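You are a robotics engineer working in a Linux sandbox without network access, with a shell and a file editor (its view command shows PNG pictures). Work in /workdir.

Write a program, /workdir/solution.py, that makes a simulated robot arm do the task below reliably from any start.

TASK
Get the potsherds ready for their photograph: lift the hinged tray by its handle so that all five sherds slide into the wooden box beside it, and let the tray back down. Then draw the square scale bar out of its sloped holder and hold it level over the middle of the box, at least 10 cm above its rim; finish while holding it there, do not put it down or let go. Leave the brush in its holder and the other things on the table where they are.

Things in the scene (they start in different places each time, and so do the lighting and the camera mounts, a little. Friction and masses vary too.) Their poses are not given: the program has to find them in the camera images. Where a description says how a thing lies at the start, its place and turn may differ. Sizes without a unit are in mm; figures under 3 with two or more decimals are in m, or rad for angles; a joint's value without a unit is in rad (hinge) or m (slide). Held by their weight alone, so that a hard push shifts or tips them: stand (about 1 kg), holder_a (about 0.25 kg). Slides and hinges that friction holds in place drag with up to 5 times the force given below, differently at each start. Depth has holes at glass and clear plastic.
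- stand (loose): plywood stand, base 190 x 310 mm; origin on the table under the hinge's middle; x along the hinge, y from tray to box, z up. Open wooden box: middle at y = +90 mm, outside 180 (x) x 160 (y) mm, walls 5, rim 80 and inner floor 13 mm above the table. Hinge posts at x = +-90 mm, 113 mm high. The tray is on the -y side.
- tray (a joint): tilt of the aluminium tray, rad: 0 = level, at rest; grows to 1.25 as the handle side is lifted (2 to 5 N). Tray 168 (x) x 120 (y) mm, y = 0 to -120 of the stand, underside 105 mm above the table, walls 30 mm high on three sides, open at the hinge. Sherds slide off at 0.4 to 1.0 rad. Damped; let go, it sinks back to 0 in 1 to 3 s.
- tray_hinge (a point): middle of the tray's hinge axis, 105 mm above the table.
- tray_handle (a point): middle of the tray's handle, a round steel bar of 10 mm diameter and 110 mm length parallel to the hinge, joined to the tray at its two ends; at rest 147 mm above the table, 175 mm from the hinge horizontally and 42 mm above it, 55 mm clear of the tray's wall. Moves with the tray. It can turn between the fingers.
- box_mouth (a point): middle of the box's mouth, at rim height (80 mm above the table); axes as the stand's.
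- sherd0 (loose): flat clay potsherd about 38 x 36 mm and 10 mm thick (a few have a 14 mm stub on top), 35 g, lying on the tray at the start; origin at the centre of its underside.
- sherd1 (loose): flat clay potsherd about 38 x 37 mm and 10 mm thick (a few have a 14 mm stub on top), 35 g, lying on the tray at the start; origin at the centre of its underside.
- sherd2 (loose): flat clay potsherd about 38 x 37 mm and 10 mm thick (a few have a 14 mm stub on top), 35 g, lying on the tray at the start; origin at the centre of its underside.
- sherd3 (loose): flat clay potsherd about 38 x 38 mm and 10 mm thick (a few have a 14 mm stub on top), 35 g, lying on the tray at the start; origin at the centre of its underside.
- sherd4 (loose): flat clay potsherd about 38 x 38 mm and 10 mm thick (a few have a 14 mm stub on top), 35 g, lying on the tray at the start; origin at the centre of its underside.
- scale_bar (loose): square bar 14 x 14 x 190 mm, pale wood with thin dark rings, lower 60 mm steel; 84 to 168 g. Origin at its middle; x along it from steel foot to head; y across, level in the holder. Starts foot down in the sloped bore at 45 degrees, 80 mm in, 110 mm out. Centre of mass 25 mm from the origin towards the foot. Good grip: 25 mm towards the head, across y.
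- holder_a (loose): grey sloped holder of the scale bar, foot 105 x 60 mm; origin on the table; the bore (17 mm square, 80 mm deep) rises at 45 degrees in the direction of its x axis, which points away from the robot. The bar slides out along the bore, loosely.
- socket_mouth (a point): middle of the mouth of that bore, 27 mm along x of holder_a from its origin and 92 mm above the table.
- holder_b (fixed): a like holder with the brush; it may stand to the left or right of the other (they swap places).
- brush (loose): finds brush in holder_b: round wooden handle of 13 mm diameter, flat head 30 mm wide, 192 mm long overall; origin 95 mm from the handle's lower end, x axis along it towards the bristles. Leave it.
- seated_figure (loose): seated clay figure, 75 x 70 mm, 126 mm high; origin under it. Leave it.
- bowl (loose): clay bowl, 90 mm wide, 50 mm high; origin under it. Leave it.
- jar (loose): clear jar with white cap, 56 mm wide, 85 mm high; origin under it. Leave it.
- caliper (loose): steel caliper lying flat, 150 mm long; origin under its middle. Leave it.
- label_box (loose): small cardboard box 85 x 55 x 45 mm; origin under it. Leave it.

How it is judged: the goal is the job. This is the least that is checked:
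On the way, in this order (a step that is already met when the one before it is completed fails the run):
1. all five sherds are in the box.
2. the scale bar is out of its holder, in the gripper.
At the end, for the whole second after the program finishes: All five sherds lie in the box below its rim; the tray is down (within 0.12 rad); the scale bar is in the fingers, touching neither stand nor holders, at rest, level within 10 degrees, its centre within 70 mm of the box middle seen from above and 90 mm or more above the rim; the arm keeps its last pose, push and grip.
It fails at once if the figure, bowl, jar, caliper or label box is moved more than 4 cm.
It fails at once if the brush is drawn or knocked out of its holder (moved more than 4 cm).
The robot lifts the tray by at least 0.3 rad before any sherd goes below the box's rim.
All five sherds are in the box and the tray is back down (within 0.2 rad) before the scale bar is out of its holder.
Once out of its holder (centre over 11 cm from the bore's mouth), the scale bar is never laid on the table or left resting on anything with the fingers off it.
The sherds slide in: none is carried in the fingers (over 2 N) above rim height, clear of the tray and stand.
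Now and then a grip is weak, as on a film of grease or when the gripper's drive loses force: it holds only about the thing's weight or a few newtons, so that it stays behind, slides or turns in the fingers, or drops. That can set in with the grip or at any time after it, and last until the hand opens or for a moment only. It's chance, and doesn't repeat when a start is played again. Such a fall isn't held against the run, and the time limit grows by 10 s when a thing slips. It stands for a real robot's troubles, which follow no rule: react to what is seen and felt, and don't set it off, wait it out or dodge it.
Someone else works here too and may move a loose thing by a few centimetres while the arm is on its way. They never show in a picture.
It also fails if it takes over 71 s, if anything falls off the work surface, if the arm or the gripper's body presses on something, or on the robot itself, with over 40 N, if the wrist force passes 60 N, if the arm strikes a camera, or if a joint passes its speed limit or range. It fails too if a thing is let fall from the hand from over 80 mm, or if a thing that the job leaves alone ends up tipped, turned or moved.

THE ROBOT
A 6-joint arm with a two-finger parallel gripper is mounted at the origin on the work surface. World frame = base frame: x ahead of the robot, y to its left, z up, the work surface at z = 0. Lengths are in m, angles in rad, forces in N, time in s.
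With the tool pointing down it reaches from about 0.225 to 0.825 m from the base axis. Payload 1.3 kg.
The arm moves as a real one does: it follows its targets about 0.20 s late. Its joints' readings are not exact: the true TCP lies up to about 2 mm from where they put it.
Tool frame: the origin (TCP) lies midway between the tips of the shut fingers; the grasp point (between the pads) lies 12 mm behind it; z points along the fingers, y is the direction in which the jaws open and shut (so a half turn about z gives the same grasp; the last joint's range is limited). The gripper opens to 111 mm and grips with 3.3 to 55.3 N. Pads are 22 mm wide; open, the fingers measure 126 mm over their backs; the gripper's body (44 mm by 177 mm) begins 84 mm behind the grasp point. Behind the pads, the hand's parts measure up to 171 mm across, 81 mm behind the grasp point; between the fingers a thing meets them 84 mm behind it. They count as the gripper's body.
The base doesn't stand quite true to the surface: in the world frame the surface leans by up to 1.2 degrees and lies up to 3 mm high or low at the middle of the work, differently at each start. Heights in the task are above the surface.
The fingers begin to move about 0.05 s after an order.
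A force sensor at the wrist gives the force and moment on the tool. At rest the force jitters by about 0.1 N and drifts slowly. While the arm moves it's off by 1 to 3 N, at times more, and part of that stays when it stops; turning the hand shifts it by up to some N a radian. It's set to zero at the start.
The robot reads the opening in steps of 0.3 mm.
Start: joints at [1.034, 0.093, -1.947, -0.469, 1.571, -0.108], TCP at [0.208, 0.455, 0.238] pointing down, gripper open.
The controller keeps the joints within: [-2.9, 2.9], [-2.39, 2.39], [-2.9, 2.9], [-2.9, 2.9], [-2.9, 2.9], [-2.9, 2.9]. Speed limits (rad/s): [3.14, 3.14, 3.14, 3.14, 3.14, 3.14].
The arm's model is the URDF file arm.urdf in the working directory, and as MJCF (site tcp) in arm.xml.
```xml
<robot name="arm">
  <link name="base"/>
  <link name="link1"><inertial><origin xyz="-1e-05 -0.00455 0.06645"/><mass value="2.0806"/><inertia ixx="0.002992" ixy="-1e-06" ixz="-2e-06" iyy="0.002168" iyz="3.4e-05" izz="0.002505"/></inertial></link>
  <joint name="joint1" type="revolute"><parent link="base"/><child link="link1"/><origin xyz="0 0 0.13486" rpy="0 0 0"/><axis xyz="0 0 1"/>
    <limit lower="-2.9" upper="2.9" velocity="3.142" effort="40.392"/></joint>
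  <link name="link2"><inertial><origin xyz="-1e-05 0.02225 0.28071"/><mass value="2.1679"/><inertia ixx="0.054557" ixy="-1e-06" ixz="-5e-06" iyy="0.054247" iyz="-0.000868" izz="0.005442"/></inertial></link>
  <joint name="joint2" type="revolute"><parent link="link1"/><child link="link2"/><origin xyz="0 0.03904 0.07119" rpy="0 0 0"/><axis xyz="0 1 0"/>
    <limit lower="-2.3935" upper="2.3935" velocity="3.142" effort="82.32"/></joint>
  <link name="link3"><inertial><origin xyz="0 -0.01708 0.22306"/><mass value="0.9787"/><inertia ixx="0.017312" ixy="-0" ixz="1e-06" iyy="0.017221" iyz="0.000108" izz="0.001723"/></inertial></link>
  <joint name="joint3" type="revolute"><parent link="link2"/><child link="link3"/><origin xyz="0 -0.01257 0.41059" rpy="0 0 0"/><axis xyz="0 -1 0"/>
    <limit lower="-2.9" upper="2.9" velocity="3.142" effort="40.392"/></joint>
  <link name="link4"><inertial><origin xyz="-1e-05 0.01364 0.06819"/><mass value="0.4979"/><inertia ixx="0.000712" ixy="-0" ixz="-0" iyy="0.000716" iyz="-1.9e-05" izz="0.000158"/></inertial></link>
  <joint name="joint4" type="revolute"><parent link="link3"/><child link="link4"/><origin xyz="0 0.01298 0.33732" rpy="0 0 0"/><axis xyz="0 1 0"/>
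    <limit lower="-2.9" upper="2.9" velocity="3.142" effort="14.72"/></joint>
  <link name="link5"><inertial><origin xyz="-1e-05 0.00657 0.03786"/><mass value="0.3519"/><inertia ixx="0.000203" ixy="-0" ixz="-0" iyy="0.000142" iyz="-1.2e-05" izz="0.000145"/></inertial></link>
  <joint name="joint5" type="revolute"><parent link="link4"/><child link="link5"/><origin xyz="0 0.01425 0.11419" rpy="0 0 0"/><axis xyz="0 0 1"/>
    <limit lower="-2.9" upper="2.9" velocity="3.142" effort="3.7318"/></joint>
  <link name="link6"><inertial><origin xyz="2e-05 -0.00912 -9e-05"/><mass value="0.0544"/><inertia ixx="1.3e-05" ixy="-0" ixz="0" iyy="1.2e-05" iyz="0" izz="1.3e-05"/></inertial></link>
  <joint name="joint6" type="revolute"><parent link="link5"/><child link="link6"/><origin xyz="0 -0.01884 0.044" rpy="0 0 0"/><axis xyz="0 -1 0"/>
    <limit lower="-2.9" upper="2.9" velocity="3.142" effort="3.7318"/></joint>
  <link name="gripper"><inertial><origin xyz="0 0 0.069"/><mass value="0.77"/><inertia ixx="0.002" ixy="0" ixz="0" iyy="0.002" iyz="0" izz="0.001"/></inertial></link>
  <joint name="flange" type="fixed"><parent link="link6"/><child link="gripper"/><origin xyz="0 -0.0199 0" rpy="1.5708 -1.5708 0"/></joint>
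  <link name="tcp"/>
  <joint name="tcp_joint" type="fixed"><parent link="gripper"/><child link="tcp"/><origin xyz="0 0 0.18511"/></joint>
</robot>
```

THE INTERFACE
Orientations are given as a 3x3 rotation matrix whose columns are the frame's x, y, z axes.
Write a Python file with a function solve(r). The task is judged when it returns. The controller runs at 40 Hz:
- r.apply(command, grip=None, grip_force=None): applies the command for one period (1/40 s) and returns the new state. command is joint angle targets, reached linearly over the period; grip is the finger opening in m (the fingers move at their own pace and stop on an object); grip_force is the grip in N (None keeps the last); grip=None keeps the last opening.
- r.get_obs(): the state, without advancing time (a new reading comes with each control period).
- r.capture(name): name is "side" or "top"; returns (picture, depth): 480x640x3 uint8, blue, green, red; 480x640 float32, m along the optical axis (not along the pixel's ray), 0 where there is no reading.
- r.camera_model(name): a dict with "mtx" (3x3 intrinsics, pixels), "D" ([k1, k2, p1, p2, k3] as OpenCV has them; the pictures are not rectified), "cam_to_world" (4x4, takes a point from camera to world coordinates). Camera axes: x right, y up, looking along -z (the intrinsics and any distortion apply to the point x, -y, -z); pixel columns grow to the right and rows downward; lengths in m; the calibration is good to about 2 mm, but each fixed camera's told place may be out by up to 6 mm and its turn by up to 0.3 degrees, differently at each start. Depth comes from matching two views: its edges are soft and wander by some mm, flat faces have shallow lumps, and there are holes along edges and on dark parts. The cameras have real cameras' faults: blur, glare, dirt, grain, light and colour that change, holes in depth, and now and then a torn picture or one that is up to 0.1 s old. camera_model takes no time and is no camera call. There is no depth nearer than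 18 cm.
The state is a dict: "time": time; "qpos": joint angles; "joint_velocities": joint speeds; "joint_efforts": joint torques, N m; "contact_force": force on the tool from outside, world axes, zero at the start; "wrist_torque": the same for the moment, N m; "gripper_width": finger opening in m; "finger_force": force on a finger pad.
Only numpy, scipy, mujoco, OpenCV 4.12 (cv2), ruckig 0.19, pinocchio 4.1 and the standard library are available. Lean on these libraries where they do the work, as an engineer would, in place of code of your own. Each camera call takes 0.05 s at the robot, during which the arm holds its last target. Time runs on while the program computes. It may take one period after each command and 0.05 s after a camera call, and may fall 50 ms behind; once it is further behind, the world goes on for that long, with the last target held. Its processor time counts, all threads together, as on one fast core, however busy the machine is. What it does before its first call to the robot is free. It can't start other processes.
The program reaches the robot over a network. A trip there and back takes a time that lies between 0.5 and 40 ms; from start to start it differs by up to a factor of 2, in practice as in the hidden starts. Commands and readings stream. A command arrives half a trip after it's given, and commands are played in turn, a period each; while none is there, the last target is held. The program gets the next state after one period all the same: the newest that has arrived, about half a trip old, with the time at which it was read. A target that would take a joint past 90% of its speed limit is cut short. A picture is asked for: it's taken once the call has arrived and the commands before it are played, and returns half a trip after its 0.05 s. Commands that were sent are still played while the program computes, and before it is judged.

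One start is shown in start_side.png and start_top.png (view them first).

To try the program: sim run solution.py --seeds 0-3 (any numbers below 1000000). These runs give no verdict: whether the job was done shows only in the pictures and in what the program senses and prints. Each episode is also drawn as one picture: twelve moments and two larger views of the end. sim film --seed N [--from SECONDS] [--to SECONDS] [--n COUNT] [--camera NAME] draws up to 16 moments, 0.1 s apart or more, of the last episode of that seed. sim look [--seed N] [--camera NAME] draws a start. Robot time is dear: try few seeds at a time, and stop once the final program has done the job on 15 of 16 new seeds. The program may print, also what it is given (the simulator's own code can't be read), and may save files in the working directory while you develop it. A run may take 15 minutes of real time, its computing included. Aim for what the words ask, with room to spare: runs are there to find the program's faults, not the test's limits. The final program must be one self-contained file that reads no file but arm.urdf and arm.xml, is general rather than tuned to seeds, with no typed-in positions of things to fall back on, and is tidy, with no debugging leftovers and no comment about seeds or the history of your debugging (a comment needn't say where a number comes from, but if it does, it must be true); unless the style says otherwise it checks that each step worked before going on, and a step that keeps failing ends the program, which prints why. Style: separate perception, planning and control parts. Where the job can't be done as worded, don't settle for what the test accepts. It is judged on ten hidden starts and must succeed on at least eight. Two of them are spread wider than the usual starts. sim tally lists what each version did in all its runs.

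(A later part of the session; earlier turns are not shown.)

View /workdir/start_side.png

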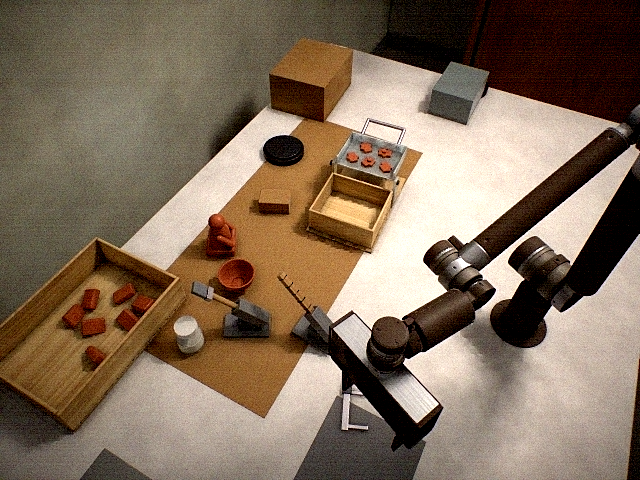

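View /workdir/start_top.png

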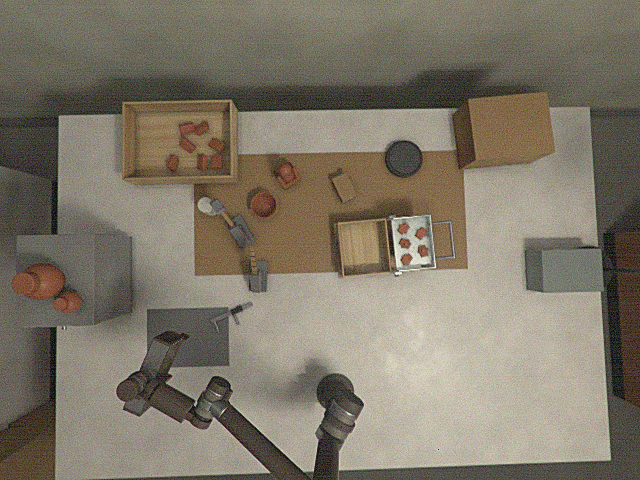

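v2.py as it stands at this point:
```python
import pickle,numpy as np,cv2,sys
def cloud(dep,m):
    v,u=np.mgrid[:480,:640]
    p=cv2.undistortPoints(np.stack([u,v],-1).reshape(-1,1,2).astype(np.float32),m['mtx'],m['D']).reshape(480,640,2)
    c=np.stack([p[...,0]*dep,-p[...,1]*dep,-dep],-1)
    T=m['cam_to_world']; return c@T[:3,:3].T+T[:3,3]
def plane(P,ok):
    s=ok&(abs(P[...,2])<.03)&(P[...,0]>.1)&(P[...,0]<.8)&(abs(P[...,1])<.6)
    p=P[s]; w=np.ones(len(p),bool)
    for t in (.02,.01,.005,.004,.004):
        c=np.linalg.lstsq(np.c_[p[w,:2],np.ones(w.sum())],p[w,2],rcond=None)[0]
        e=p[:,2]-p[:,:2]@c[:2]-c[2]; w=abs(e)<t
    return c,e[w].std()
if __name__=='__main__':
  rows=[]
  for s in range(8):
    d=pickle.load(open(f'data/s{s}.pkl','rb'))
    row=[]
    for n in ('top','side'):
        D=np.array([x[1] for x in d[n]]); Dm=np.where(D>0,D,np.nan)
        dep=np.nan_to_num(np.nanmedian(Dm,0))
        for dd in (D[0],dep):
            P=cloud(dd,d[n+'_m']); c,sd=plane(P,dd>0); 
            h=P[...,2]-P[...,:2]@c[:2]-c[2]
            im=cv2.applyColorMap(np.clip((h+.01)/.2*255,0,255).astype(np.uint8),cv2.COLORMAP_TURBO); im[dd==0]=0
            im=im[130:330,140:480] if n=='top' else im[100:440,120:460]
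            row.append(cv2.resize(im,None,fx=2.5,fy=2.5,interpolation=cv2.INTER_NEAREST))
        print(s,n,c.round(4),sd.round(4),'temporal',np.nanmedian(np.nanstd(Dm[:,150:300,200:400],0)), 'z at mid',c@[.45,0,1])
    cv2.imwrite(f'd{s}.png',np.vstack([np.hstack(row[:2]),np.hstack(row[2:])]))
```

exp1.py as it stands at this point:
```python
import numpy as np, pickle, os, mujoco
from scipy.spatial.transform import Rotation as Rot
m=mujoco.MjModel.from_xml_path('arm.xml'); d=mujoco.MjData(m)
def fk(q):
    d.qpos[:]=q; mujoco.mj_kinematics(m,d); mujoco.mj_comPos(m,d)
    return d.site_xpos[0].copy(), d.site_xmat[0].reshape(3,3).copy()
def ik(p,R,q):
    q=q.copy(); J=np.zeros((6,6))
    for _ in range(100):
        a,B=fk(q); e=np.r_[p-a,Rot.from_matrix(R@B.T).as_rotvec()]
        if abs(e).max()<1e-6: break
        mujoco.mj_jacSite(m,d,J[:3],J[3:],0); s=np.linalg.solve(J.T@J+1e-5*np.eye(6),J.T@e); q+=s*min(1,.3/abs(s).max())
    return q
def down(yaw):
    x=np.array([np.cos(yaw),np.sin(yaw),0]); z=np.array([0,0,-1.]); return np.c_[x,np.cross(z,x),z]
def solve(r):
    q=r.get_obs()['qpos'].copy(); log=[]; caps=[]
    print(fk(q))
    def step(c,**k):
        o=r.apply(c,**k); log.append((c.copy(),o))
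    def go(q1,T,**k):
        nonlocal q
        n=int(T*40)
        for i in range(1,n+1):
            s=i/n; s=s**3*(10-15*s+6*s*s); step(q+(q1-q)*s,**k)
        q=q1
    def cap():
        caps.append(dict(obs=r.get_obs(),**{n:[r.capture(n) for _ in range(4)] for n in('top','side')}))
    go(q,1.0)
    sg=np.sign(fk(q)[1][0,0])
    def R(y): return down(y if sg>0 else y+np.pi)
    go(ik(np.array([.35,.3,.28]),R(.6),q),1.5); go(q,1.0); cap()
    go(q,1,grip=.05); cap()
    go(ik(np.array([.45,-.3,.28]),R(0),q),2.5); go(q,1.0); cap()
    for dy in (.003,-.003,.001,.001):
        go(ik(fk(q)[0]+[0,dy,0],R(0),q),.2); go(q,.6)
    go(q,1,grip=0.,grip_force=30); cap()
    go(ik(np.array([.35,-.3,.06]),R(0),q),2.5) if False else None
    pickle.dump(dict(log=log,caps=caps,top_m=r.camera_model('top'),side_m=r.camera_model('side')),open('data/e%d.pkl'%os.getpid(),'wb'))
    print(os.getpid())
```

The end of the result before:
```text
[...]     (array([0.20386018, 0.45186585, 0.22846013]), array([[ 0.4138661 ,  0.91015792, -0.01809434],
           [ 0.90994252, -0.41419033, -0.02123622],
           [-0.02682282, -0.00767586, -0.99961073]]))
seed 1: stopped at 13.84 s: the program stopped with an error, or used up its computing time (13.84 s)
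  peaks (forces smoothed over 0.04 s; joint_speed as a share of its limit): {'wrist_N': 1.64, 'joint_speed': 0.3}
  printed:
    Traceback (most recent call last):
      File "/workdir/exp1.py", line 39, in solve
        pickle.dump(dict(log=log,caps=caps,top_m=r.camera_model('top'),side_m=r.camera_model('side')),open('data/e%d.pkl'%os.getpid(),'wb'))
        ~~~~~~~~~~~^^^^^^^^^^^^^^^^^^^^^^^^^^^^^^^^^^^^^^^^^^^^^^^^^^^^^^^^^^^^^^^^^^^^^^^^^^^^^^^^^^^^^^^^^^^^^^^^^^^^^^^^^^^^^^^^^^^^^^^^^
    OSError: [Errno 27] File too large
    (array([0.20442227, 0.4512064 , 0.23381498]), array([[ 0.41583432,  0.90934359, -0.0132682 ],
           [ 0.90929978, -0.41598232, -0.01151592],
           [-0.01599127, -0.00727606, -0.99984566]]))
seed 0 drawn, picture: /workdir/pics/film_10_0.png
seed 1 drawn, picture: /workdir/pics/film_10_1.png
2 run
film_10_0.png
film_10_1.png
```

```bash
cd /workdir; ls -la data; rm data/e*.pkl; python - <<'E'
s=open('exp1.py').read()
s=s.replace("for n in('top','side')}))","for n in('top','side')})); pickle.dump(caps[-1],open('data/e%d_%d.pkl'%(os.getpid(),len(caps)),'wb'))").replace("caps=caps,","")
open('exp1.py','w').write(s)
E
sim run exp1.py --seeds 0-1
```

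View /workdir/pics/film_10_0.png

```text
total 332712
drwxr-xr-x 2 agent agent     4096 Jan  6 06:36 .
drwxr-xr-x 4 agent agent     4096 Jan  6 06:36 ..
-rw-r--r-- 1 agent agent 67108864 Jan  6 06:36 e5960.pkl
-rw-r--r-- 1 agent agent 67108864 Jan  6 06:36 e5961.pkl
-rw-r--r-- 1 agent agent 25807379 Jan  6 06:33 s0.pkl
-rw-r--r-- 1 agent agent 25807379 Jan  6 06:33 s1.pkl
-rw-r--r-- 1 agent agent 25807379 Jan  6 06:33 s2.pkl
-rw-r--r-- 1 agent agent 25807379 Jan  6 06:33 s3.pkl
-rw-r--r-- 1 agent agent 25807379 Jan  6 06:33 s4.pkl
-rw-r--r-- 1 agent agent 25807379 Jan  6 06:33 s5.pkl
-rw-r--r-- 1 agent agent 25807379 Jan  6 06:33 s6.pkl
-rw-r--r-- 1 agent agent 25807379 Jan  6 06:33 s7.pkl
seed 0: ran (15.16 s)
  peaks (forces smoothed over 0.04 s; joint_speed as a share of its limit): {'wrist_N': 1.89, 'joint_speed': 0.3}
  printed:
    (array([0.20386018, 0.45186585, 0.22846013]), array([[ 0.4138661 ,  0.91015792, -0.01809434],
           [ 0.90994252, -0.41419033, -0.02123622],
           [-0.02682282, -0.00767586, -0.99961073]]))
    10618
seed 1: ran (15.14 s)
  peaks (forces smoothed over 0.04 s; joint_speed as a share of its limit): {'wrist_N': 1.64, 'joint_speed': 0.3}
  printed:
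    (array([0.20442227, 0.4512064 , 0.23381498]), array([[ 0.41583432,  0.90934359, -0.0132682 ],
           [ 0.90929978, -0.41598232, -0.01151592],
           [-0.01599127, -0.00727606, -0.99984566]]))
    10619
seed 0 drawn, picture: /workdir/pics/film_12_0.png
seed 1 drawn, picture: /workdir/pics/film_12_1.png
2 run
```

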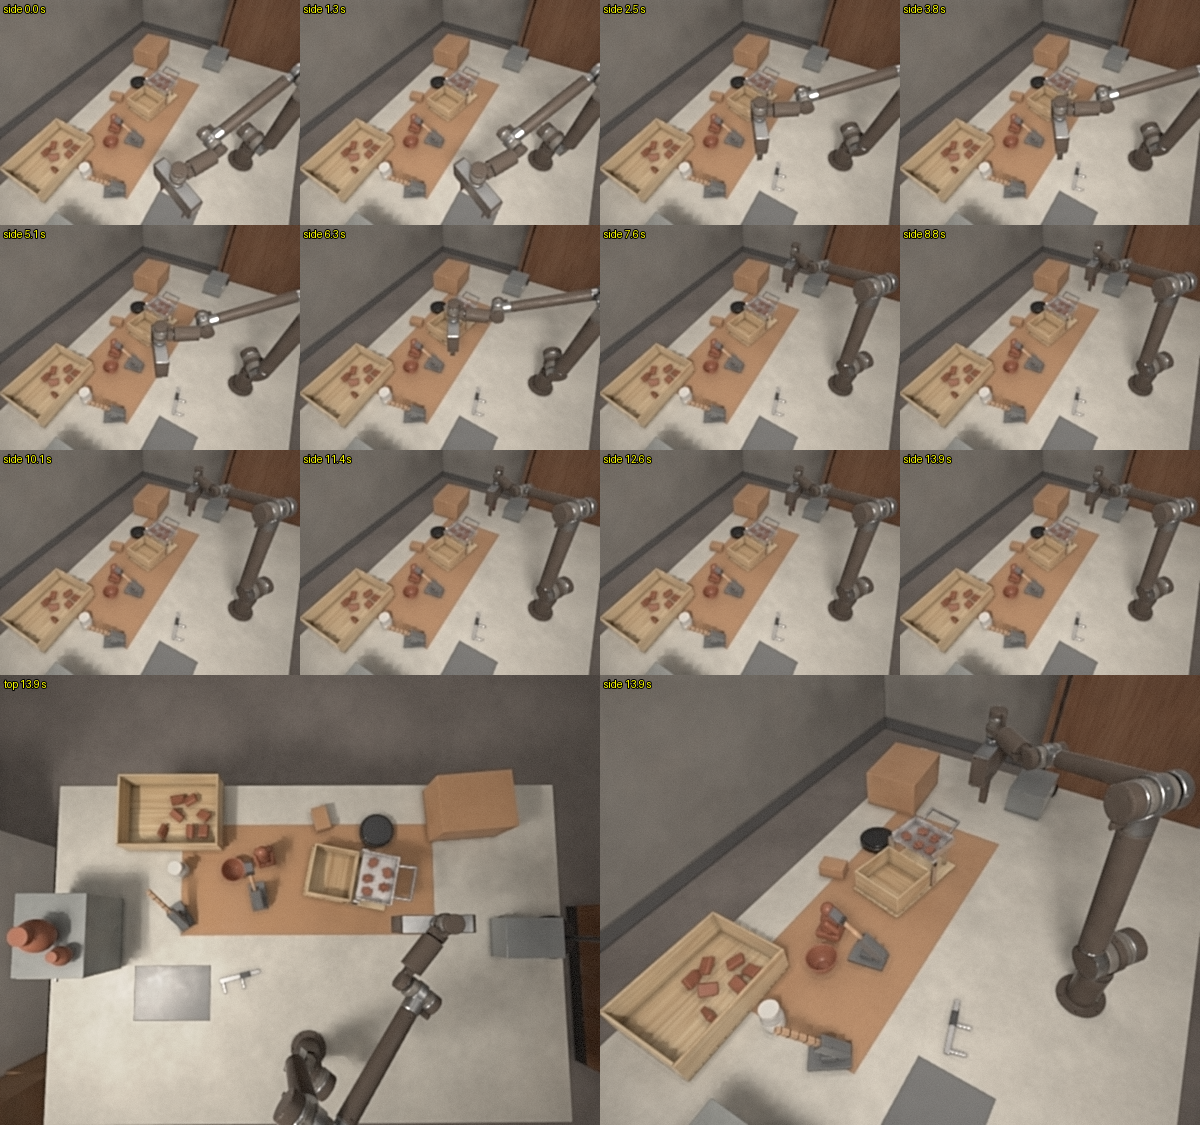

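```bash
cd /workdir; cat > v3.py <<'E'
import pickle,numpy as np,cv2
from exp1 import fk
from v2 import *
np.set_printoptions(precision=2,suppress=True,linewidth=200)
d=pickle.load(open('data/e10618.pkl','rb'))
for i,(c,o) in enumerate(d['log']):
    if i%4==0: print('%.2f'%o['time'],(fk(o['qpos'])[0]-fk(c)[0])*1e3,(o['qpos']-c)*1e3,o['contact_force'],o['wrist_torque']*10,'%.1f %.1f'%(o['gripper_width']*1e3,o['finger_force']))
rows=[]
for k in (1,2,3):
    c=pickle.load(open(f'data/e10618_{k}.pkl','rb')); p,R=fk(c['obs']['qpos']); row=[]
    for a,b in((1,2),(0,2),(1,0)):
        im=np.zeros((600,600,3),np.uint8)
        for g in range(0,600,100): im[g]=50; im[:,g]=50
        for n,col in(('top',(0,255,0)),('side',(80,80,255))):
            D=np.array([x[1] for x in c[n]]); dep=np.nan_to_num(np.nanmedian(np.where(D>0,D,np.nan),0))
            L=(cloud(dep,d[n+'_m'])[dep>0]-p)@R
            L=L[(abs(L[:,:2])<.12).all(1)&(L[:,2]<.03)&(L[:,2]>-.24)]
            for l in L: cv2.circle(im,(int(300+l[a]*2000),int((500 if b==2 else 300)+l[b]*2000)),1,col,-1)
        row.append(im)
    rows.append(np.hstack(row))
cv2.imwrite('t.png',np.vstack(rows))
E
python v3.py 2>/dev/null
```

View /workdir/t.png

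```text
0.03 [0.19 0.47 0.78] [ 0.12 -0.56  0.77 -0.99  0.06  0.01] [0.34 0.28 1.49] [ 0.3  -0.13  0.09] 111.0 0.0
0.12 [-0.4  -0.5  -0.99] [ 0.14  0.77 -0.95  1.19  0.09  0.02] [-0.34 -0.35 -1.44] [-0.19  0.11 -0.  ] 111.0 0.0
0.23 [-0.71 -0.61 -1.25] [ 0.36  0.92 -1.11  2.    0.57  0.  ] [-0.52 -0.06 -1.86] [-0.22  0.24  0.  ] 111.0 0.0
0.33 [-0.39 -0.03 -0.15] [0.36 0.08 0.13 1.13 0.65 0.01] [-0.29 -0.21  0.51] [-0.18  0.07  0.01] 111.0 0.0
0.42 [-0.65 -0.37 -0.88] [ 0.38  0.73 -0.51  1.96  0.82  0.01] [-0.48 -0.25 -0.55] [-0.21  0.04 -0.02] 111.0 0.0
0.53 [-0.88 -0.6  -1.42] [ 0.36  1.19 -0.99  2.59  1.23  0.02] [-0.37 -0.16 -1.96] [-0.19  0.21  0.01] 111.0 0.0
0.62 [-0.61 -0.07 -0.46] [ 0.44  0.42 -0.08  1.42  1.21  0.02] [-0.34  0.23 -0.31] [ 0.1  -0.03 -0.01] 111.0 0.0
0.72 [-0.62 -0.18 -0.6 ] [ 0.39  0.5  -0.24  1.63  1.13  0.02] [-0.29 -0.22 -0.51] [-0.06  0.07  0.02] 111.0 0.0
0.82 [-0.84 -0.58 -1.32] [ 0.38  1.05 -0.94  2.48  1.06  0.02] [-0.32 -0.12 -1.45] [-0.17  0.19 -0.05] 111.0 0.0
0.93 [-0.61 -0.3  -0.77] [ 0.44  0.66 -0.38  1.81  0.7   0.02] [-0.14  0.01 -0.77] [ 0.02  0.02 -0.07] 111.0 0.0
1.02 [-0.46 -0.11 -0.49] [ 0.48  0.49 -0.21  1.01  0.45  0.01] [ 0.41  0.28 -0.35] [ 0.15  0.03 -0.05] 111.0 0.0
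1.12 [-1.44  0.24 -1.22] [ 2.66  1.64 -0.7   0.64  0.24 -0.49] [-0.21 -0.1  -1.12] [-0.14  0.16 -0.04] 111.0 0.0
1.23 [-5.36  2.92 -2.21] [12.22  4.72 -0.49 -2.16  0.39 -2.64] [ 0.01 -0.07 -0.69] [-0.03  0.01  0.04] 111.0 0.0
1.32 [-13.05   8.37  -4.37] [30.64 11.15 -0.19 -7.83  1.96 -6.48] [-1.24  0.45 -0.37] [ 0.3   0.87 -0.01] 111.0 0.0
1.43 [-19.58  13.93  -8.1 ] [ 48.72  20.67  -0.59 -15.06   0.59 -10.52] [-0.34  0.18 -1.87] [ 0.07  0.2  -0.02] 111.0 0.0
1.52 [-26.55  20.27  -9.72] [ 67.88  26.03  -0.21 -20.09   1.18 -14.85] [-0.98  0.6  -0.58] [0.13 0.39 0.04] 111.0 0.0
1.62 [-31.72  26.48 -11.14] [ 84.64  30.75   0.03 -24.49   1.13 -18.8 ] [-0.33  0.89 -0.05] [ 0.16  0.34 -0.01] 111.0 0.0
1.73 [-34.6   32.05 -12.37] [ 97.36  34.76   0.1  -27.95   1.19 -21.78] [-0.05  0.88 -1.15] [ 0.14  0.2  -0.03] 111.0 0.0
1.82 [-34.57  36.   -12.82] [103.98  36.86   0.27 -29.98   1.04 -23.35] [-0.16  0.39 -0.59] [ 0.07  0.14 -0.07] 111.0 0.0
1.93 [-31.94  37.49 -12.46] [103.55  36.66   0.44 -30.02   0.8  -23.36] [ 0.85  0.44 -0.76] [-0.05  0.08  0.04] 111.0 0.0
2.02 [-27.33  36.08 -11.32] [ 96.03  34.06   0.55 -28.14   0.5  -21.78] [ 0.61  0.23 -1.09] [-0.19 -0.01 -0.03] 111.0 0.0
2.12 [-21.33  31.58  -9.48] [ 81.83  29.31   0.65 -24.57  -0.51 -18.8 ] [-0.47  0.11 -0.57] [-0.2  -0.    0.01] 111.0 0.0
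2.23 [-13.95  23.65  -7.22] [ 60.35  23.03   0.7  -19.7   -2.78 -14.76] [-0.39 -0.32 -0.35] [-0.29  0.16 -0.  ] 111.0 0.0
2.33 [-5.06 12.13 -4.77] [ 34.25  16.2    0.84 -14.38 -13.17  -9.42] [ 0.99 -0.13 -0.25] [-0.72 -0.33  0.01] 111.0 0.0
2.42 [-2.51  6.94 -2.62] [17.14  9.29  0.7  -8.31 -3.25 -4.68] [-0.04 -0.09 -0.96] [-0.29  0.2  -0.1 ] 111.0 0.0
2.52 [ 0.81  0.81 -0.97] [ 5.19  4.16  0.66 -3.9  -9.67 -1.92] [ 0.18 -1.09 -0.69] [-1.08 -0.33 -0.01] 111.0 0.0
2.62 [ 0.72  0.12 -0.19] [ 0.93  1.67  0.65 -1.65 -3.28 -0.53] [ 0.23 -0.33 -0.76] [-0.23  0.14  0.02] 111.0 0.0
2.73 [0.44 0.11 0.1 ] [ 0.21  0.72  0.66 -0.73 -1.14 -0.06] [ 0.16 -0.04 -1.05] [-0.28  0.13 -0.08] 111.0 0.0
2.83 [0.22 0.24 0.22] [ 0.23  0.33  0.67 -0.34 -0.15  0.07] [ 0.16 -0.08 -0.79] [-0.22  0.13  0.02] 111.0 0.0
2.92 [-0.02  0.5   0.27] [ 0.23  0.17  0.67 -0.17  1.41  0.09] [ 0.42 -0.18 -0.85] [-0.32  0.04 -0.07] 111.0 0.0
3.02 [-0.16  0.67  0.29] [ 0.24  0.1   0.67 -0.1   2.39  0.1 ] [ 0.26 -0.1  -0.72] [-0.19  0.07 -0.03] 111.0 0.0
3.12 [-0.17  0.66  0.31] [ 0.23  0.05  0.67 -0.06  2.4   0.09] [ 0.34  0.01 -0.87] [-0.23  0.12  0.02] 111.0 0.0
3.23 [-0.08  0.52  0.31] [ 0.24  0.03  0.67 -0.04  1.66  0.09] [ 0.33 -0.25 -0.76] [-0.24  0.09 -0.07] 111.0 0.0
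3.33 [-0.31  0.27 -0.14] [ 0.23  0.03 -0.26  0.04  1.3   0.09] [ 0.31 -0.19 -0.86] [-0.17  0.07 -0.  ] 111.0 0.0
3.42 [-0.31  0.26 -0.13] [ 0.21 -0.04 -0.33 -0.06  1.32  0.08] [ 0.21 -0.15 -0.68] [-0.27  0.13 -0.08] 111.0 0.0
3.94 [-0.22  0.12 -0.12] [ 0.23 -0.05 -0.32 -0.05  0.51  0.09] [ 0.03  0.02 -0.86] [-0.2   0.15 -0.03] 111.0 0.0
4.04 [-0.25  0.13 -0.17] [ 0.23 -0.01 -0.36  0.    0.64  0.08] [ 0.14  0.02 -0.72] [-0.24  0.14  0.04] 104.8 0.0
4.14 [-0.28  0.19 -0.15] [ 0.24 -0.04 -0.37 -0.03  0.91  0.09] [-0.04 -0.19 -0.81] [-0.14  0.15 -0.02] 90.2 0.0
4.24 [-0.3   0.23 -0.13] [ 0.23 -0.04 -0.33 -0.04  1.13  0.07] [ 0.05 -0.02 -0.53] [-0.14  0.15 -0.07] 74.3 0.0
4.34 [-0.31  0.23 -0.15] [ 0.23 -0.03 -0.35 -0.02  1.17  0.09] [ 0.09 -0.04 -0.77] [-0.15  0.16 -0.03] 58.5 0.0
4.44 [-0.29  0.19 -0.16] [ 0.23 -0.02 -0.37 -0.02  0.94  0.08] [ 0.18 -0.06 -0.78] [-0.18  0.14 -0.06] 51.0 0.0
4.54 [-0.25  0.14 -0.14] [ 0.23 -0.04 -0.35 -0.03  0.68  0.09] [ 0.05 -0.04 -0.72] [-0.23  0.14 -0.01] 50.1 0.0
4.64 [-0.25  0.16 -0.14] [ 0.22 -0.04 -0.34 -0.04  0.78  0.09] [ 0.2  -0.12 -0.68] [-0.17  0.19 -0.03] 50.1 0.0
4.74 [-0.28  0.18 -0.15] [ 0.24 -0.03 -0.36 -0.03  0.86  0.1 ] [ 0.02 -0.07 -0.71] [-0.18  0.19  0.06] 50.1 0.0
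4.84 [-0.27  0.18 -0.16] [ 0.23 -0.02 -0.35 -0.02  0.87  0.08] [ 0.09  0.05 -0.65] [-0.14  0.15 -0.01] 50.1 0.0
5.36 [-0.28  0.2  -0.14] [ 0.25 -0.05 -0.35 -0.04  0.91  0.11] [ 0.06 -0.05 -0.56] [-0.19  0.17 -0.02] 50.1 0.0
5.46 [-0.8   0.66 -0.16] [ 1.72 -0.25 -0.59 -0.04  0.92  0.87] [ 0.   -0.25 -0.73] [-0.21  0.1  -0.06] 50.1 0.0
5.56 [-3.11  2.77 -0.2 ] [ 7.98 -1.25 -1.66 -0.11  1.68  4.4 ] [ 0.12 -0.03 -0.58] [-0.17  0.17  0.03] 50.1 0.0
5.66 [-7.8   6.96 -0.28] [21.57 -3.49 -4.03 -0.25  0.92 10.84] [ 0.19 -0.01 -0.72] [-0.16  0.21 -0.02] 50.1 0.0
5.76 [-15.66  14.38  -0.42] [43.83 -7.31 -8.08 -0.48  1.81 19.07] [-0.58  0.66 -0.68] [0.39 0.56 0.04] 50.1 0.0
5.86 [-21.66  19.33  -0.65] [ 60.45 -12.72 -13.89  -0.68  -0.58  29.45] [ 0.27 -0.29 -0.63] [-0.22 -0.02 -0.01] 50.1 0.0
5.96 [-28.44  27.04  -1.  ] [ 80.61 -17.55 -19.32  -0.52   0.47  40.81] [ 0.18  0.41 -0.49] [ 0.1   0.45 -0.05] 50.1 0.0
6.06 [-33.53  36.44  -0.86] [101.61 -20.75 -22.39  -0.93   0.58  52.61] [ 0.13  0.56 -0.64] [ 0.19  0.42 -0.03] 50.1 0.0
6.16 [-37.47  46.87  -0.91] [122.63 -23.89 -25.82  -1.08   0.47  64.05] [-0.69  0.41 -0.37] [ 0.1   0.34 -0.08] 50.1 0.0
6.26 [-39.31  57.89  -0.88] [142.09 -26.79 -28.93  -1.33   0.43  74.5 ] [-0.97 -0.29 -0.35] [0.11 0.21 0.01] 50.1 0.0
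6.36 [-38.62  68.79  -0.8 ] [158.9  -29.26 -31.58  -1.53   0.41  83.49] [-0.07  0.03 -0.66] [ 0.12  0.21 -0.01] 50.1 0.0
6.46 [-35.23  78.75  -0.7 ] [172.16 -31.16 -33.67  -1.69   0.38  90.61] [ 0.08  0.06 -1.14] [ 0.11  0.15 -0.03] 50.1 0.0
6.56 [-29.34  86.96  -0.55] [181.29 -32.45 -35.09  -1.81   0.33  95.55] [-1.19 -1.15 -0.89] [ 0.04  0.   -0.01] 50.1 0.0
6.66 [-21.51  92.65  -0.39] [185.88 -33.07 -35.81  -1.88   0.25  98.12] [ 1.89  0.15 -0.7 ] [ 0.13 -0.13 -0.03] 50.1 0.0
6.76 [-12.56  95.26  -0.23] [185.75 -32.99 -35.8   -1.9    0.16  98.22] [ 0.4  -0.41 -0.34] [-0.07 -0.13  0.01] 50.1 0.0
6.86 [-3.47 94.54 -0.08] [180.94 -32.21 -35.04  -1.88   0.07  95.83] [ 1.18 -0.59  0.36] [-0.11 -0.25 -0.08] 50.1 0.0
6.96 [ 4.75 90.52  0.04] [171.57 -30.78 -33.59  -1.78  -0.05  91.07] [ 0.18 -0.64 -0.24] [-0.38 -0.17 -0.04] 50.1 0.0
7.06 [11.28 83.57  0.11] [158.06 -28.73 -31.49  -1.63  -0.15  84.1 ] [ 0.27 -0.67 -0.1 ] [-0.41 -0.15 -0.01] 50.1 0.0
7.16 [15.49 74.12  0.13] [140.62 -26.16 -28.84  -1.45  -0.21  75.23] [1.05 0.7  0.83] [-0.49 -0.2  -0.11] 50.1 0.0
7.26 [16.75 61.95  0.12] [118.19 -23.17 -25.72  -1.25  -0.58  64.83] [ 0.32  0.14 -0.96] [-0.47 -0.05 -0.03] 50.1 0.0
7.36 [14.47 46.82  0.07] [ 90.11 -19.87 -22.25  -1.04  -2.7   53.52] [ 0.7  -1.   -0.14] [-0.45 -0.04 -0.1 ] 50.1 0.0
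7.46 [11.56 35.   -0.04] [ 68.52 -16.47 -18.72  -0.81  -5.65  41.49] [ 0.45  0.28 -0.49] [-0.42 -0.22 -0.01] 50.1 0.0
7.56 [ 6.8  22.76 -0.13] [ 46.36 -13.21 -15.26  -0.54 -11.33  29.91] [ 0.68 -0.35 -0.9 ] [-0.42 -0.   -0.09] 50.1 0.0
7.66 [ 2.33 12.66 -0.21] [ 26.45 -10.09 -11.86  -0.17 -12.5   19.22] [-0.27 -0.9  -0.82] [-0.59  0.27 -0.1 ] 50.1 0.0
7.76 [ 0.26  5.86 -0.01] [12.12 -6.39 -7.31 -0.26 -8.01 10.38] [ 0.08 -0.51 -0.45] [-0.62  0.15 -0.09] 50.1 0.0
7.86 [-0.71  1.81  0.03] [ 3.84 -3.43 -3.88 -0.24 -4.95  4.49] [ 0.47 -0.63 -0.36] [-0.5   0.15 -0.09] 50.1 0.0
7.96 [-0.68  0.44 -0.01] [ 1.06 -1.71 -2.03 -0.22 -2.97  1.69] [ 0.29 -0.44 -0.68] [-0.31 -0.03  0.05] 50.1 0.0
8.06 [-0.33  0.22 -0.03] [ 0.69 -0.81 -1.05 -0.21 -1.83  0.59] [ 0.51 -0.35 -0.73] [-0.27 -0.06 -0.03] 50.1 0.0
8.16 [-0.08  0.42 -0.14] [ 0.79 -0.34 -0.59  0.27 -0.69  0.19] [ 0.35 -0.38 -0.65] [-0.24  0.06 -0.05] 50.1 0.0
8.26 [ 0.19  0.56 -0.1 ] [ 0.93 -0.15 -0.29  0.23  0.23  0.05] [ 0.55 -0.41 -0.54] [-0.31  0.18  0.01] 50.1 0.0
8.36 [ 0.3   0.64 -0.09] [ 1.17 -0.05 -0.16  0.24  0.25  0.02] [ 0.28 -0.6  -0.55] [-0.33  0.07 -0.03] 50.1 0.0
8.46 [ 0.4   0.75 -0.07] [ 1.45 -0.02 -0.09  0.24  0.24  0.01] [ 0.31 -0.37 -0.52] [-0.32  0.08 -0.04] 50.1 0.0
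8.56 [ 0.52  0.89 -0.05] [ 1.8  -0.01 -0.04  0.23  0.25 -0.  ] [ 0.38 -0.39 -0.48] [-0.32  0.01 -0.02] 50.1 0.0
8.66 [ 0.64  1.07 -0.05] [ 2.19  0.01 -0.02  0.24  0.25 -0.  ] [ 0.24 -0.58 -0.75] [-0.34  0.08 -0.03] 50.1 0.0
8.76 [ 0.78  1.27 -0.05] [ 2.66  0.01 -0.01  0.24  0.24 -0.01] [ 0.43 -0.34 -0.56] [-0.36  0.06 -0.09] 50.1 0.0
9.28 [ 0.95  1.27 -0.05] [ 0.78  0.09  0.06  0.25  5.17 -0.08] [ 0.27 -0.46 -0.35] [-0.38  0.08  0.03] 50.1 0.0
9.38 [ 0.5  -1.44 -0.03] [-2.87  2.81  3.36  0.78  3.32 -3.14] [ 0.39 -0.42 -0.53] [-0.33  0.18 -0.07] 50.1 0.0
9.47 [ 0.43 -2.36 -0.04] [-3.97  3.9   4.63  0.97  2.59 -4.34] [ 0.49 -0.34 -0.59] [-0.32  0.   -0.09] 50.1 0.0
9.57 [ 0.28 -2.54 -0.05] [-4.    3.93  4.63  0.98  1.6  -2.37] [ 0.44 -0.45 -0.74] [-0.27  0.07 -0.06] 50.1 0.0
9.68 [ 0.18 -2.69 -0.04] [-4.05  3.92  4.65  0.96  0.93 -1.17] [ 0.24 -0.72 -0.59] [-0.4   0.09 -0.1 ] 50.1 0.0
9.78 [ 0.16 -2.68 -0.04] [-3.78  3.92  4.64  0.97  0.23 -0.6 ] [ 0.19 -0.72 -0.58] [-0.53  0.04 -0.07] 50.1 0.0
9.88 [ 0.57 -2.07 -0.05] [-2.54  3.93  4.64  0.97  0.53 -0.36] [ 0.31 -0.49 -0.61] [-0.38  0.04 -0.08] 50.1 0.0
9.97 [ 0.72 -1.57 -0.21] [-1.54  3.81  4.13  0.84  0.31 -0.2 ] [ 0.01 -0.59 -0.34] [-0.45  0.07 -0.05] 50.1 0.0
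10.07 [ 0.37 -0.74 -1.23] [-0.72  3.78  2.05  1.1   0.22 -0.06] [ 0.23 -0.46 -0.74] [-0.42  0.04 -0.03] 50.1 0.0
10.18 [ 0.28  1.8  -0.6 ] [ 2.85 -0.68 -1.89  0.4   0.18  3.04] [ 0.43 -0.35 -0.49] [-0.32  0.07 -0.18] 50.1 0.0
10.28 [ 0.21  2.6  -0.49] [ 3.94 -2.01 -3.21  0.25  0.12  4.22] [ 0.31 -0.77 -0.61] [-0.41  0.01 -0.07] 50.1 0.0
10.38 [ 0.23  2.57 -0.4 ] [ 3.94 -2.1  -3.14  0.17  0.08  2.35] [ 0.39 -0.64 -0.41] [-0.39  0.1  -0.06] 50.1 0.0
10.47 [ 0.21  2.65 -0.53] [ 3.99 -2.   -3.26  0.29  0.17  1.17] [ 0.44 -0.58 -0.62] [-0.3   0.14 -0.04] 50.1 0.0
10.57 [ 0.15  2.52 -0.5 ] [ 3.79 -2.01 -3.23  0.27  0.04  0.6 ] [ 0.32 -0.43 -0.55] [-0.18 -0.05 -0.02] 50.1 0.0
10.68 [-0.23  1.88 -0.42] [ 2.49 -2.07 -3.15  0.18 -0.16  0.34] [ 0.41 -0.54 -0.34] [-0.3   0.04 -0.05] 50.1 0.0
10.78 [-0.57  1.45 -0.51] [ 1.48 -1.99 -3.23  0.27 -0.15  0.21] [ 0.25 -0.53 -0.54] [-0.43  0.16  0.03] 50.1 0.0
10.88 [-0.79  1.1  -0.51] [ 0.7  -1.97 -3.21  0.27 -0.13  0.1 ] [ 0.33 -0.46 -0.52] [-0.32  0.05 -0.14] 50.1 0.0
10.97 [-0.91  0.16 -0.43] [-0.79 -1.11 -2.04  0.37 -0.13 -0.94] [ 0.38 -0.6  -0.5 ] [-0.29  0.02 -0.05] 50.1 0.0
11.07 [-0.92 -0.09 -0.5 ] [-1.19 -0.71 -1.67  0.51 -0.07 -1.34] [ 0.26 -0.32 -0.78] [-0.29  0.02 -0.07] 50.1 0.0
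11.18 [-0.64 -0.36 -0.  ] [-1.22 -0.74 -0.85 -0.03 -0.12 -1.33] [ 0.01 -0.47 -0.82] [-0.34  0.17 -0.1 ] 50.1 0.0
11.28 [-0.5  -0.5   0.24] [-1.24 -0.71 -0.34 -0.13 -0.14 -1.22] [ 0.01 -0.46 -0.8 ] [-0.33  0.24 -0.  ] 50.1 0.0
11.38 [-0.45 -0.49  0.3 ] [-1.2  -0.72 -0.23 -0.15 -0.09 -0.66] [ 0.18 -0.61 -0.89] [-0.35  0.06  0.02] 50.1 0.0
11.47 [-0.42 -0.51  0.33] [-1.2  -0.71 -0.15 -0.15 -0.07 -0.4 ] [ 0.27 -0.42 -0.96] [-0.36  0.11 -0.09] 50.1 0.0
11.57 [-0.42 -0.53  0.37] [-1.21 -0.72 -0.08 -0.14 -0.09 -0.27] [ 0.19 -0.45 -0.75] [-0.3   0.09 -0.02] 50.1 0.0
11.68 [-0.41 -0.56  0.39] [-1.24 -0.7  -0.02 -0.14 -0.12 -0.2 ] [ 0.15 -0.64 -0.79] [-0.32  0.1  -0.07] 50.1 0.0
11.78 [-0.4  -1.27  0.39] [-2.26  0.23  1.09  0.04 -0.1  -1.13] [ 0.35 -0.4  -0.71] [-0.29  0.07 -0.05] 50.1 0.0
11.88 [-0.39 -1.53  0.39] [-2.63  0.59  1.51  0.1  -0.08 -1.07] [ 0.24 -0.49 -0.86] [-0.26  0.02  0.03] 50.1 0.0
11.97 [-0.4  -1.53  0.39] [-2.64  0.59  1.5   0.11 -0.1  -0.53] [ 0.38 -0.59 -0.89] [-0.43  0.07 -0.05] 50.1 0.0
12.07 [-0.13 -1.13  0.4 ] [-1.77  0.57  1.5   0.09 -0.   -0.21] [ 0.4  -0.23 -0.84] [-0.2  -0.06 -0.08] 50.1 0.0
12.18 [ 0.06 -0.84  0.39] [-1.1   0.59  1.51  0.09 -0.09 -0.09] [ 0.36 -0.56 -0.87] [-0.39  0.15 -0.09] 50.1 0.0
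12.28 [ 0.23 -0.6   0.4 ] [-0.56  0.58  1.52  0.09 -0.1  -0.04] [ 0.28 -0.47 -0.85] [-0.32  0.07 -0.  ] 50.1 0.0
12.38 [ 0.33 -0.44  0.4 ] [-0.21  0.58  1.52  0.09 -0.08 -0.02] [ 0.2  -0.28 -0.9 ] [-0.22  0.18 -0.05] 50.1 0.0
12.47 [ 0.38 -0.36  0.38] [-0.03  0.6   1.5   0.09 -0.09 -0.02] [ 0.14 -0.33 -0.59] [-0.35  0.09  0.  ] 50.1 0.0
12.57 [ 0.41 -0.32  0.39] [ 0.05  0.58  1.51  0.1  -0.09 -0.01] [ 0.3  -0.39 -0.62] [-0.26 -0.   -0.13] 43.5 0.0
12.68 [ 0.41 -0.31  0.4 ] [ 0.08  0.57  1.51  0.1  -0.09 -0.02] [ 0.28 -0.38 -0.75] [-0.35  0.04 -0.02] 28.9 0.0
12.78 [ 0.41 -0.31  0.39] [ 0.09  0.59  1.51  0.11 -0.11 -0.  ] [ 0.18 -0.37 -0.76] [-0.35  0.07 -0.02] 13.1 0.0
12.88 [ 0.42 -0.3   0.39] [ 0.11  0.59  1.51  0.11 -0.1   0.01] [ 0.22 -0.27 -0.69] [-0.34  0.02 -0.07] 1.9 0.0
12.97 [ 0.42 -0.3   0.39] [ 0.11  0.59  1.5   0.09 -0.1   0.  ] [ 0.31 -0.33 -0.76] [-0.3   0.05 -0.12] 0.3 0.0
13.07 [ 0.42 -0.3   0.39] [ 0.1   0.58  1.51  0.1  -0.1  -0.  ] [ 0.38 -0.4  -0.89] [-0.27  0.07 -0.  ] 0.3 0.0
13.18 [ 0.42 -0.3   0.38] [ 0.11  0.6   1.51  0.11 -0.11 -0.01] [ 0.3  -0.38 -0.77] [-0.29  0.08 -0.01] 0.3 0.0
13.28 [ 0.43 -0.3   0.4 ] [ 0.11  0.58  1.52  0.09 -0.11 -0.  ] [ 0.32 -0.4  -0.83] [-0.28  0.12 -0.04] 0.3 0.0
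13.38 [ 0.43 -0.3   0.4 ] [ 0.12  0.58  1.52  0.1  -0.1  -0.01] [ 0.39 -0.4  -0.75] [-0.3   0.1  -0.02] 0.3 0.0
```

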